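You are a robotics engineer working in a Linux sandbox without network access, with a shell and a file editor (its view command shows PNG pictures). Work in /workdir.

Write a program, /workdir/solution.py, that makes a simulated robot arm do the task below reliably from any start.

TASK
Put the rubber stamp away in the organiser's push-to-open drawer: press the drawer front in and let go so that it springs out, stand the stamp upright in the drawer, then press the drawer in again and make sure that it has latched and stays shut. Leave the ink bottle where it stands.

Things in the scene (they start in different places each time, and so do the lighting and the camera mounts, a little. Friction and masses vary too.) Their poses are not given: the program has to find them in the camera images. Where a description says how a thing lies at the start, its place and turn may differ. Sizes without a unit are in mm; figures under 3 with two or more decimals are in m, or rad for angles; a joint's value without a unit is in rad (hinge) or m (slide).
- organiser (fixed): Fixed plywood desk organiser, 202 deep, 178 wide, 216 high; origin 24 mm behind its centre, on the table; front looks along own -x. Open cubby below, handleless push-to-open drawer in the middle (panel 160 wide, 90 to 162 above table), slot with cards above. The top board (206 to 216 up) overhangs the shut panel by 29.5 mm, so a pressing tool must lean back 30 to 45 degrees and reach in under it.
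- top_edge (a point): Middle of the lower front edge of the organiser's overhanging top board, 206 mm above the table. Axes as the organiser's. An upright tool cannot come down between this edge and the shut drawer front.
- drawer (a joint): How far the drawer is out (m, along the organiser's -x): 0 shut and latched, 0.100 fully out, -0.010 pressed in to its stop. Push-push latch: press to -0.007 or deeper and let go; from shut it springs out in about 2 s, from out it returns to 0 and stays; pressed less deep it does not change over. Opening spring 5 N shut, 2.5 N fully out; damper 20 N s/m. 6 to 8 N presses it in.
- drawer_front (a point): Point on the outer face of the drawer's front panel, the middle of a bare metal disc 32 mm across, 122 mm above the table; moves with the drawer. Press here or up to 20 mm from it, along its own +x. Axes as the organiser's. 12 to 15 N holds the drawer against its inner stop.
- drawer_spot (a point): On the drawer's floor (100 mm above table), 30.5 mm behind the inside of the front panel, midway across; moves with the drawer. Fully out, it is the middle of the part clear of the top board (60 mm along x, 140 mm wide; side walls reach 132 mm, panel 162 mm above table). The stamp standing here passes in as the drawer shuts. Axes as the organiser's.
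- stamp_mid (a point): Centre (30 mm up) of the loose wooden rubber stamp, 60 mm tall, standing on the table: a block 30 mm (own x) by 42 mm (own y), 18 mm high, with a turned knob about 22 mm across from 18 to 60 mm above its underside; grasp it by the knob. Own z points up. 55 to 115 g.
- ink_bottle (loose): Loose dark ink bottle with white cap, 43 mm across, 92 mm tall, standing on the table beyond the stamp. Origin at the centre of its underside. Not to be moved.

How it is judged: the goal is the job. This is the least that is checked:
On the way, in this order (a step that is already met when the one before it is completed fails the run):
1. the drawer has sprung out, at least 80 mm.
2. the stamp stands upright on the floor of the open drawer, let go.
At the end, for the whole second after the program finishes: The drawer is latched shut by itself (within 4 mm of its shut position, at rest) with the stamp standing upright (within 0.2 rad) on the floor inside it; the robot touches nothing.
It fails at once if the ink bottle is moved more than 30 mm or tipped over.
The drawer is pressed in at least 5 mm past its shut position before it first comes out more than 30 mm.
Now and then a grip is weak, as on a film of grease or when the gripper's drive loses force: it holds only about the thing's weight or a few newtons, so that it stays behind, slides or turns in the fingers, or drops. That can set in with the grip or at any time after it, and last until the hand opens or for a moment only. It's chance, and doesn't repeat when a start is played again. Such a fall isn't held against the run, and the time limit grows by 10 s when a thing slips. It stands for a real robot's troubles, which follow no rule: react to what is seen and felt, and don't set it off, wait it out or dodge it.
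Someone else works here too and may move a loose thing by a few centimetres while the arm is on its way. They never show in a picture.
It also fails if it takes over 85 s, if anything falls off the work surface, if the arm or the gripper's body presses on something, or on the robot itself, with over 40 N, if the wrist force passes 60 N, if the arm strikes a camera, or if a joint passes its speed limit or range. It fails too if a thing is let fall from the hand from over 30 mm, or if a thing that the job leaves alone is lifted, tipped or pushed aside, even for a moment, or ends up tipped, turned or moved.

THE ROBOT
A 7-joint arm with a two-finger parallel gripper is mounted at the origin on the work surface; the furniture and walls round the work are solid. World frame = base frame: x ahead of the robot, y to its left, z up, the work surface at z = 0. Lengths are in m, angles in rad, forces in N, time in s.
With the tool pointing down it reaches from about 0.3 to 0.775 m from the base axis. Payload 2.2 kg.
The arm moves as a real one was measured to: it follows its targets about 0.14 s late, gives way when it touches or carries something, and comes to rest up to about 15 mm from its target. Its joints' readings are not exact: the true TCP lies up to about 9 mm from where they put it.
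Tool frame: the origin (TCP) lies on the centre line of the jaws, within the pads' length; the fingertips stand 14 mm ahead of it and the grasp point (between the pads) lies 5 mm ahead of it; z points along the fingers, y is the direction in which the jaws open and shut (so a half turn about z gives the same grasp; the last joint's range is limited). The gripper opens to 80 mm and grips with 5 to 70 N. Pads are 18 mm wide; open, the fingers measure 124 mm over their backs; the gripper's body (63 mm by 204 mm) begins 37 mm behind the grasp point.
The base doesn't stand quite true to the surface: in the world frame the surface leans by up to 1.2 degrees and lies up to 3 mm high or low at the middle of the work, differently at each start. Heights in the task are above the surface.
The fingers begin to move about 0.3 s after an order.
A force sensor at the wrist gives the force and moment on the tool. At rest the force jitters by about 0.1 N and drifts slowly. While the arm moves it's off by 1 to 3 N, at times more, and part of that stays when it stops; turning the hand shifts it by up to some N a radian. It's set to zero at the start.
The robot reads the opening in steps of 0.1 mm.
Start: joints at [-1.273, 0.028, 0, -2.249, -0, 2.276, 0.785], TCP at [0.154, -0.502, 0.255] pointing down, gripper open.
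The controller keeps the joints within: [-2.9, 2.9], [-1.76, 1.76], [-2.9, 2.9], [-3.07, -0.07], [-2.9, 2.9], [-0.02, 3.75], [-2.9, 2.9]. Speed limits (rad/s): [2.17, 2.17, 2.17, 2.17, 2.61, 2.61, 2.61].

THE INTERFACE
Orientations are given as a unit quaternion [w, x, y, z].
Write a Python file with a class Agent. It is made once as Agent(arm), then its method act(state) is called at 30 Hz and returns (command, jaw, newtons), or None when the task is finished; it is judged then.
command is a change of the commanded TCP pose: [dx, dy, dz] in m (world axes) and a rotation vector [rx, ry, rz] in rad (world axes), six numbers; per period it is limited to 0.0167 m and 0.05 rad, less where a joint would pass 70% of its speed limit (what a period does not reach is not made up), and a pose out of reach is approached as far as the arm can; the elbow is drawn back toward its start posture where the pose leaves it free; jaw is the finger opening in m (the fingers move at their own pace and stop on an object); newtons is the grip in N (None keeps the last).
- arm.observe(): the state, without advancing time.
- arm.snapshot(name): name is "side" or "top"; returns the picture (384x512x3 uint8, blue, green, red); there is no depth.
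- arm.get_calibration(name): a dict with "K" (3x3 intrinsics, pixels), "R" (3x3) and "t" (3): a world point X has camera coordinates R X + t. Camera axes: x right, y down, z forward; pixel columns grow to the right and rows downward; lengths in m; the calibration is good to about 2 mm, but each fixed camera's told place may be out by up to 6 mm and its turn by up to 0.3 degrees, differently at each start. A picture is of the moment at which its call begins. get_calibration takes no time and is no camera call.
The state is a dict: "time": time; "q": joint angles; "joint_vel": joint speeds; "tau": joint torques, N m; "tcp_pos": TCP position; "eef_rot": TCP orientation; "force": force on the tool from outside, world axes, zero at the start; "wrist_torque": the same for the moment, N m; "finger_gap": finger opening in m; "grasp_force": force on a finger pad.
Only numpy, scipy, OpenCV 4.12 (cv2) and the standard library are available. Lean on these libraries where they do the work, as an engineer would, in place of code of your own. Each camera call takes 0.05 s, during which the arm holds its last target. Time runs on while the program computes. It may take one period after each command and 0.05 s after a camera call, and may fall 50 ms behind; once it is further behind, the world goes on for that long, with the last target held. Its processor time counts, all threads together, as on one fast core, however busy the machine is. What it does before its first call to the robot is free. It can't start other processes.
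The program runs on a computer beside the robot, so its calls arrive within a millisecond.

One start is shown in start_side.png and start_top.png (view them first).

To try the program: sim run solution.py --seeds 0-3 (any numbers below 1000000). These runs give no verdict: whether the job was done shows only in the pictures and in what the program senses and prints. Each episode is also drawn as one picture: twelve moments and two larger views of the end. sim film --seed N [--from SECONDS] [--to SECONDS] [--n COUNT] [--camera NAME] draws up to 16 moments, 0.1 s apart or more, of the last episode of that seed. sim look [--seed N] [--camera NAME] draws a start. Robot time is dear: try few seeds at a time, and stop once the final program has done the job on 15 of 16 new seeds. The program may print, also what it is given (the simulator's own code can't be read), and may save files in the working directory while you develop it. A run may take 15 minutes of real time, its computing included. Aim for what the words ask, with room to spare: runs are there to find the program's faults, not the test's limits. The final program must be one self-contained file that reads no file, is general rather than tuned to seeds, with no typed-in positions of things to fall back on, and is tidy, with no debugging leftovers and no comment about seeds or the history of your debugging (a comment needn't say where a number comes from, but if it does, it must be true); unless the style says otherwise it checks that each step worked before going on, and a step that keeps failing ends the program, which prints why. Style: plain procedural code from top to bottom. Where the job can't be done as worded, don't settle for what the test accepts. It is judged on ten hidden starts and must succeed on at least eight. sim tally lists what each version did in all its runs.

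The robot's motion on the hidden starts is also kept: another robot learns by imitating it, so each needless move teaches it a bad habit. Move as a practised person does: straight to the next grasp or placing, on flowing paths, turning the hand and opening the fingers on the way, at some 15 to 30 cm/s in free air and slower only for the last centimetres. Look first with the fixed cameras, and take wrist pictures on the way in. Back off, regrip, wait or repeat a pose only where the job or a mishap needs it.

View /workdir/start_side.png

View /workdir/start_top.png

```bash
cd /workdir; ls -la; sim --help; sim run --help; sim look --help; python3 -V; nproc
```

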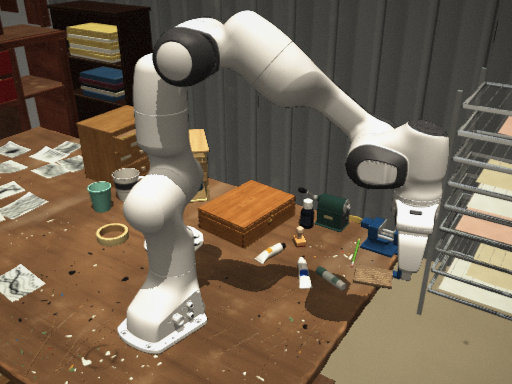

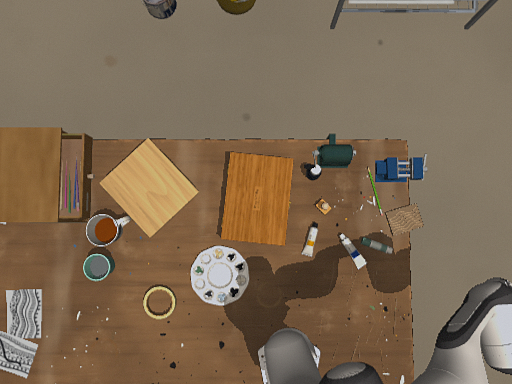

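```text
total 636
drwxr-xr-x  3 agent agent   4096 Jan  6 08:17 .
drwxr-xr-x 23 root  root    4096 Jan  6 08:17 ..
drwxr-xr-x  2 agent agent   4096 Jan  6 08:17 pics
-rw-r--r--  1 agent agent 335387 Jan  1  1970 start_side.png
-rw-r--r--  1 agent agent 300850 Jan  1  1970 start_top.png
usage: sim [-h] {run,look,film,tally} ...

positional arguments:
  {run,look,film,tally}

options:
  -h, --help            show this help message and exit
usage: sim run [-h] [--seeds SEEDS] [--film] program

positional arguments:
  program

options:
  -h, --help     show this help message and exit
  --seeds SEEDS
  --film
usage: sim look [-h] [--seed SEED] [--camera CAMERA]

options:
  -h, --help       show this help message and exit
  --seed SEED
  --camera CAMERA
Python 3.13.15
4
```

```bash
cd /workdir; for s in 0 1 2 3 4 5; do sim look --seed $s; done; ls pics; sim film --help; sim tally
```

```text
picture: /workdir/pics/look_1.png
picture: /workdir/pics/look_2.png
picture: /workdir/pics/look_3.png
picture: /workdir/pics/look_4.png
picture: /workdir/pics/look_5.png
picture: /workdir/pics/look_6.png
look_1.png
look_2.png
look_3.png
look_4.png
look_5.png
look_6.png
usage: sim film [-h] [--seed SEED] [--from START] [--to STOP] [--n N]
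                [--camera CAMERA]

options:
  -h, --help       show this help message and exit
  --seed SEED
  --from START
  --to STOP
  --n N
  --camera CAMERA
no runs yet
```

View /workdir/pics/look_1.png

View /workdir/pics/look_2.png

View /workdir/pics/look_3.png

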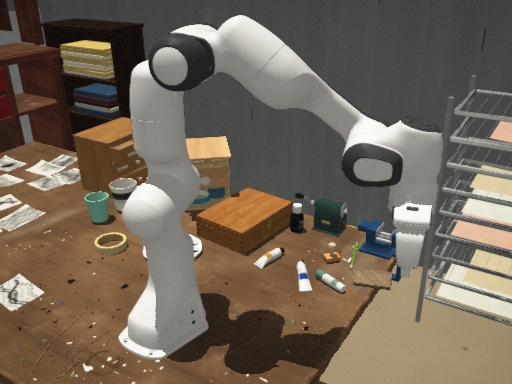

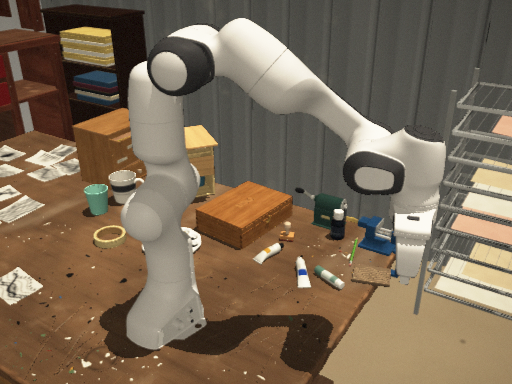

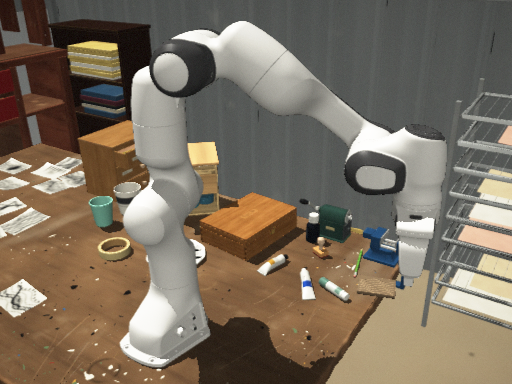

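```bash
cd /workdir; mkdir -p data; cat > probe.py <<'E'
import numpy as np, cv2, pickle, glob, time
class Agent:
    def __init__(s, arm):
        s.arm=arm
    def act(s, st):
        d={n:(s.arm.snapshot(n), s.arm.get_calibration(n)) for n in ("side","top")}
        d['st']=st
        pickle.dump(d,open('/workdir/data/p%d.pkl'%time.time_ns(),'wb'))
        print(st, d['side'][1], d['top'][1])
        return None
E
sim run probe.py --seeds 0-7; ls data; for s in 0; do sim look --seed $s --camera top; sim look --seed 0 --camera wrist; done
```

```text
seed 0: ran (1.4 s)
  peaks (forces smoothed over 0.04 s; joint_speed as a share of its limit): {'wrist_N': 0.04, 'joint_speed': 0.0}
  printed:
    {'time': 0.0, 'q': array([-1.27312064e+00,  2.70514286e-02,  1.56011943e-04, -2.24885449e+00,
           -2.24878855e-07,  2.27613716e+00,  7.85438980e-01]), 'joint_vel': array([-0.00221272, -0.00124029, -0.00167238,  0.0001373 ,  0.00131971,
            0.00320482,  0.00028152]), 'tau': array([-1.05660353e-01, -2.88777942e+01, -5.36598288e-02,  2.10629715e+01,
            4.87708483e-01,  2.31426113e+00, -5.07789591e-03]), 'tcp_pos': array([ 0.15405046, -0.50185411,  0.25502332]), 'eef_rot': array([ 6.70907552e-05,  8.04179084e-01, -5.94387069e-01,  9.41846253e-05]), 'force': array([0., 0., 0.]), 'wrist_torque': array([-0.00248499, -0.00160738, -0.00373782]), 'grasp_force': 0.0, 'finger_gap': 0.080442} {'K': array([[514.7191356 ,   0.        , 251.26132737],
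           [  0.        , 514.7191356 , 188.68792115],
           [  0.        ,   0.        ,   1.        ]]), 'R': array([[ 0.53793387, -0.84242627, -0.03074312],
           [-0.3716291 , -0.20425513, -0.90563329],
           [ 0.75664983,  0.49859585, -0.42294587]]), 't': array([-0.18262229,  0.3148648 ,  1.28829832])} {'K': array([[465.7123115 ,   0.        , 261.62059855],
           [  0.        , 465.7123115 , 194.80969678],
           [  0.        ,   0.        ,   1.        ]]), 'R': array([[ 0.00266622, -0.99995293, -0.0093293 ],
           [-0.99545807, -0.00176618, -0.09518463],
           [ 0.09516367,  0.00954071, -0.99541592]]), 't': array([0.10368515, 0.49392875, 1.40953674])}
seed 1: ran (1.4 s)
  peaks (forces smoothed over 0.04 s; joint_speed as a share of its limit): {'wrist_N': 0.07, 'joint_speed': 0.0}
  printed:
    {'time': 0.0, 'q': array([-1.27309579e+00,  2.70748386e-02,  1.04745610e-04, -2.24887704e+00,
            7.01489115e-06,  2.27620411e+00,  7.85389536e-01]), 'joint_vel': array([-0.00189124, -0.00057134,  0.00247362,  0.00137433,  0.00106345,
            0.00109259,  0.00113577]), 'tau': array([ 4.65254242e-01, -2.90096725e+01,  5.10238514e-01,  2.10153030e+01,
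            4.99459220e-01,  2.31052186e+00, -5.72389244e-03]), 'tcp_pos': array([ 0.15403871, -0.50186097,  0.25500714]), 'eef_rot': array([ 7.16730451e-05,  8.04184538e-01, -5.94379688e-01,  1.03849750e-04]), 'force': array([0., 0., 0.]), 'wrist_torque': array([ 0.00368851, -0.00843915,  0.00249681]), 'grasp_force': 0.0, 'finger_gap': 0.080442} {'K': array([[514.7191356 ,   0.        , 251.26132737],
           [  0.        , 514.7191356 , 188.68792115],
           [  0.        ,   0.        ,   1.        ]]), 'R': array([[ 0.54036561, -0.84126381, -0.0167392 ],
           [-0.39944756, -0.23896484, -0.88506353],
           [ 0.74057184,  0.48494433, -0.46516916]]), 't': array([-0.19496152,  0.31181312,  1.29336269])} {'K': array([[465.7123115 ,   0.        , 261.62059855],
           [  0.        , 465.7123115 , 194.80969678],
           [  0.        ,   0.        ,   1.        ]]), 'R': array([[-0.01917242, -0.99979391,  0.00667429],
           [-0.99833286,  0.01878006, -0.05457847],
           [ 0.05444188, -0.00770956, -0.99848718]]), 't': array([0.0957764 , 0.456874  , 1.42317604])}
seed 2: ran (1.4 s)
  peaks (forces smoothed over 0.04 s; joint_speed as a share of its limit): {'wrist_N': 0.04, 'joint_speed': 0.0}
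  printed:
    {'time': 0.0, 'q': array([-1.27306177e+00,  2.70754440e-02,  1.54107984e-04, -2.24885691e+00,
           -2.02161496e-05,  2.27622311e+00,  7.85406247e-01]), 'joint_vel': array([ 0.00129158,  0.00040572,  0.00120733, -0.00225182,  0.00096307,
            0.00106922,  0.00023301]), 'tau': array([ -0.24162678, -28.84089233,  -0.20970475,  21.07771531,
             0.49606421,   2.31840706,  -0.02976564]), 'tcp_pos': array([ 0.1540815 , -0.50186012,  0.25501724]), 'eef_rot': array([ 9.09175032e-05,  8.04209589e-01, -5.94345787e-01,  1.13581275e-04]), 'force': array([0., 0., 0.]), 'wrist_torque': array([ 0.00092894,  0.00484634, -0.0026395 ]), 'grasp_force': 0.0, 'finger_gap': 0.080442} {'K': array([[514.7191356 ,   0.        , 251.26132737],
           [  0.        , 514.7191356 , 188.68792115],
           [  0.        ,   0.        ,   1.        ]]), 'R': array([[ 0.55364548, -0.83222396, -0.02966417],
           [-0.36007609, -0.20712065, -0.90964072],
           [ 0.75088074,  0.51429983, -0.41433537]]), 't': array([-0.1767014 ,  0.33864403,  1.27835111])} {'K': array([[465.7123115 ,   0.        , 261.62059855],
           [  0.        , 465.7123115 , 194.80969678],
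           [  0.        ,   0.        ,   1.        ]]), 'R': array([[-0.02930797, -0.99938017, -0.01950197],
           [-0.99495415,  0.03103998, -0.09540841],
           [ 0.09595461,  0.01660734, -0.99524716]]), 't': array([0.10716347, 0.47418937, 1.43088634])}
seed 3: ran (1.4 s)
  peaks (forces smoothed over 0.04 s; joint_speed as a share of its limit): {'wrist_N': 0.04, 'joint_speed': 0.0}
  printed:
    {'time': 0.0, 'q': array([-1.27307824e+00,  2.70699244e-02,  1.56508282e-04, -2.24885723e+00,
            4.06612176e-05,  2.27618627e+00,  7.85414184e-01]), 'joint_vel': array([ 1.77932940e-04,  1.27158158e-03, -5.71406034e-04, -9.71097007e-04,
           -3.83173002e-05, -1.50536849e-03,  1.75098130e-04]), 'tau': array([-6.03457927e-01, -2.91078104e+01, -5.75057491e-01,  2.09274392e+01,
            4.94544967e-01,  2.31009074e+00,  7.38131490e-04]), 'tcp_pos': array([ 0.1540781 , -0.50185356,  0.25501675]), 'eef_rot': array([ 6.28481313e-05,  8.04191322e-01, -5.94370508e-01,  1.14649910e-04]), 'force': array([0., 0., 0.]), 'wrist_torque': array([-0.00245487, -0.00341271, -0.00521862]), 'grasp_force': 0.0, 'finger_gap': 0.080442} {'K': array([[514.7191356 ,   0.        , 251.26132737],
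           [  0.        , 514.7191356 , 188.68792115],
           [  0.        ,   0.        ,   1.        ]]), 'R': array([[ 0.56385421, -0.82509749,  0.03581299],
           [-0.32678701, -0.26272404, -0.90784709],
           [ 0.75847128,  0.50019018, -0.41776919]]), 't': array([-0.19348345,  0.29310478,  1.2941161 ])} {'K': array([[465.7123115 ,   0.        , 261.62059855],
           [  0.        , 465.7123115 , 194.80969678],
           [  0.        ,   0.        ,   1.        ]]), 'R': array([[-0.01236087, -0.99987836, -0.00951216],
           [-0.99506825,  0.01323662, -0.09830547],
           [ 0.09841942,  0.00825011, -0.99511083]]), 't': array([0.09814828, 0.47007501, 1.42239804])}
seed 4: ran (1.4 s)
  peaks (forces smoothed over 0.04 s; joint_speed as a share of its limit): {'wrist_N': 0.04, 'joint_speed': 0.0}
  printed:
    {'time': 0.0, 'q': array([-1.27308956e+00,  2.70752743e-02,  1.13832341e-04, -2.24883658e+00,
            1.22336175e-05,  2.27618783e+00,  7.85359708e-01]), 'joint_vel': array([-6.44837491e-04, -3.45742065e-04, -9.55150239e-04,  7.17737613e-04,
            9.11848948e-04, -4.26772532e-04, -4.52521037e-05]), 'tau': array([  0.35790147, -29.13469233,   0.36988923,  20.95536585,
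             0.47385755,   2.3273539 ,  -0.0357204 ]), 'tcp_pos': array([ 0.15405057, -0.50187037,  0.25502304]), 'eef_rot': array([ 7.70362403e-05,  8.04196945e-01, -5.94362898e-01,  1.14654144e-04]), 'force': array([0., 0., 0.]), 'wrist_torque': array([ 0.00969316, -0.00696203,  0.01040935]), 'grasp_force': 0.0, 'finger_gap': 0.080442} {'K': array([[514.7191356 ,   0.        , 251.26132737],
           [  0.        , 514.7191356 , 188.68792115],
           [  0.        ,   0.        ,   1.        ]]), 'R': array([[ 0.54730611, -0.83678858,  0.01552051],
           [-0.36387835, -0.25461482, -0.89597089],
           [ 0.75368996,  0.48472277, -0.4438415 ]]), 't': array([-0.20380263,  0.33133995,  1.2938545 ])} {'K': array([[465.7123115 ,   0.        , 261.62059855],
           [  0.        , 465.7123115 , 194.80969678],
           [  0.        ,   0.        ,   1.        ]]), 'R': array([[-0.03276199, -0.99941823,  0.00947892],
           [-0.99577128,  0.03182508, -0.0861784 ],
           [ 0.0858266 , -0.01226221, -0.99623463]]), 't': array([0.09841848, 0.49539764, 1.40806986])}
seed 5: ran (1.4 s)
  peaks (forces smoothed over 0.04 s; joint_speed as a share of its limit): {'wrist_N': 0.04, 'joint_speed': 0.0}
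  printed:
    {'time': 0.0, 'q': array([-1.27308420e+00,  2.70493772e-02,  1.30509959e-04, -2.24889922e+00,
            1.69409130e-05,  2.27615790e+00,  7.85352120e-01]), 'joint_vel': array([-1.08148778e-03, -1.99820945e-03,  6.32784799e-04,  4.13673570e-05,
            9.28060668e-04, -2.26167001e-03, -1.26193360e-03]), 'tau': array([-1.44664904e-01, -2.87676616e+01, -1.07048257e-01,  2.10889447e+01,
            4.81652141e-01,  2.31999599e+00,  4.27213915e-03]), 'tcp_pos': array([ 0.15405369, -0.50183943,  0.25500682]), 'eef_rot': array([ 5.55984656e-05,  8.04204845e-01, -5.94352215e-01,  8.90433473e-05]), 'force': array([0., 0., 0.]), 'wrist_torque': array([-0.00081918,  0.0021927 ,  0.00351491]), 'grasp_force': 0.0, 'finger_gap': 0.080442} {'K': array([[514.7191356 ,   0.        , 251.26132737],
           [  0.        , 514.7191356 , 188.68792115],
           [  0.        ,   0.        ,   1.        ]]), 'R': array([[ 0.56476306, -0.82451806, -0.03482314],
           [-0.36822045, -0.21400408, -0.90477398],
           [ 0.73855019,  0.52380551, -0.42446601]]), 't': array([-0.17035834,  0.31834631,  1.27874098])} {'K': array([[465.7123115 ,   0.        , 261.62059855],
           [  0.        , 465.7123115 , 194.80969678],
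           [  0.        ,   0.        ,   1.        ]]), 'R': array([[-0.01982872, -0.99968802, -0.01518798],
           [-0.99447757,  0.0212867 , -0.10276788],
           [ 0.10305913,  0.01306635, -0.99458941]]), 't': array([0.09860862, 0.48138704, 1.42617584])}
seed 6: ran (1.4 s)
  peaks (forces smoothed over 0.04 s; joint_speed as a share of its limit): {'wrist_N': 0.07, 'joint_speed': 0.0}
  printed:
    {'time': 0.0, 'q': array([-1.27312268e+00,  2.70450189e-02,  1.06350429e-04, -2.24886913e+00,
           -2.85716954e-05,  2.27622025e+00,  7.85395332e-01]), 'joint_vel': array([ 0.00010979, -0.00094717, -0.00100729,  0.00082463,  0.00045009,
           -0.00078192,  0.00043329]), 'tau': array([ 3.82275811e-01, -2.89288063e+01,  3.96085680e-01,  2.10309275e+01,
            4.62398188e-01,  2.32159709e+00, -2.18918817e-02]), 'tcp_pos': array([ 0.1540252 , -0.50187426,  0.25502765]), 'eef_rot': array([ 9.85627137e-05,  8.04182152e-01, -5.94382909e-01,  1.17467867e-04]), 'force': array([0., 0., 0.]), 'wrist_torque': array([0.00426445, 0.00155188, 0.00197788]), 'grasp_force': 0.0, 'finger_gap': 0.080442} {'K': array([[514.7191356 ,   0.        , 251.26132737],
           [  0.        , 514.7191356 , 188.68792115],
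           [  0.        ,   0.        ,   1.        ]]), 'R': array([[ 0.56177463, -0.82726496, -0.00647692],
           [-0.37045032, -0.24454769, -0.89608202],
           [ 0.73971334,  0.50579552, -0.44384125]]), 't': array([-0.18051639,  0.32646826,  1.3072776 ])} {'K': array([[465.7123115 ,   0.        , 261.62059855],
           [  0.        , 465.7123115 , 194.80969678],
           [  0.        ,   0.        ,   1.        ]]), 'R': array([[ 0.02377264, -0.99969765, -0.00628179],
           [-0.9968718 , -0.02323075, -0.07554434],
           [ 0.07537557,  0.00805802, -0.99712266]]), 't': array([0.071751  , 0.47391167, 1.44323008])}
seed 7: ran (1.4 s)
  peaks (forces smoothed over 0.04 s; joint_speed as a share of its limit): {'wrist_N': 0.04, 'joint_speed': 0.0}
  printed:
    {'time': 0.0, 'q': array([-1.27310953e+00,  2.70765824e-02,  1.53798484e-04, -2.24890777e+00,
            1.23406169e-05,  2.27616439e+00,  7.85394268e-01]), 'joint_vel': array([ 2.48320531e-05,  1.02376596e-04,  1.88687821e-03, -1.37642225e-03,
            7.82521153e-04,  7.74080687e-04, -8.93845147e-04]), 'tau': array([-3.81691058e-01, -2.88421764e+01, -4.07313119e-01,  2.11082379e+01,
            4.85488605e-01,  2.29295244e+00, -2.70191268e-03]), 'tcp_pos': array([ 0.15405106, -0.50183591,  0.2549894 ]), 'eef_rot': array([ 4.80546810e-05,  8.04192596e-01, -5.94368791e-01,  7.64264770e-05]), 'force': array([0., 0., 0.]), 'wrist_torque': array([-0.0052055 ,  0.00348604,  0.00944391]), 'grasp_force': 0.0, 'finger_gap': 0.080442} {'K': array([[514.7191356 ,   0.        , 251.26132737],
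           [  0.        , 514.7191356 , 188.68792115],
           [  0.        ,   0.        ,   1.        ]]), 'R': array([[ 0.5680135 , -0.82293604,  0.01170186],
           [-0.32556627, -0.23772801, -0.91514589],
           [ 0.7558884 ,  0.51600549, -0.40295293]]), 't': array([-0.19568204,  0.30423311,  1.29099273])} {'K': array([[465.7123115 ,   0.        , 261.62059855],
           [  0.        , 465.7123115 , 194.80969678],
           [  0.        ,   0.        ,   1.        ]]), 'R': array([[-0.01592918, -0.99982512,  0.00979704],
           [-0.99608446,  0.0150159 , -0.08712212],
           [ 0.08695977, -0.01114646, -0.99614946]]), 't': array([0.07344944, 0.46730959, 1.40623539])}
8 run
p1799223583629320349.pkl
p1799223583782135029.pkl
p1799223583852388319.pkl
p1799223583856828032.pkl
p1799223586574536536.pkl
p1799223586834485482.pkl
p1799223588339112428.pkl
p1799223588482356461.pkl
picture: /workdir/pics/look_7.png
refused: cameras: side, top
```

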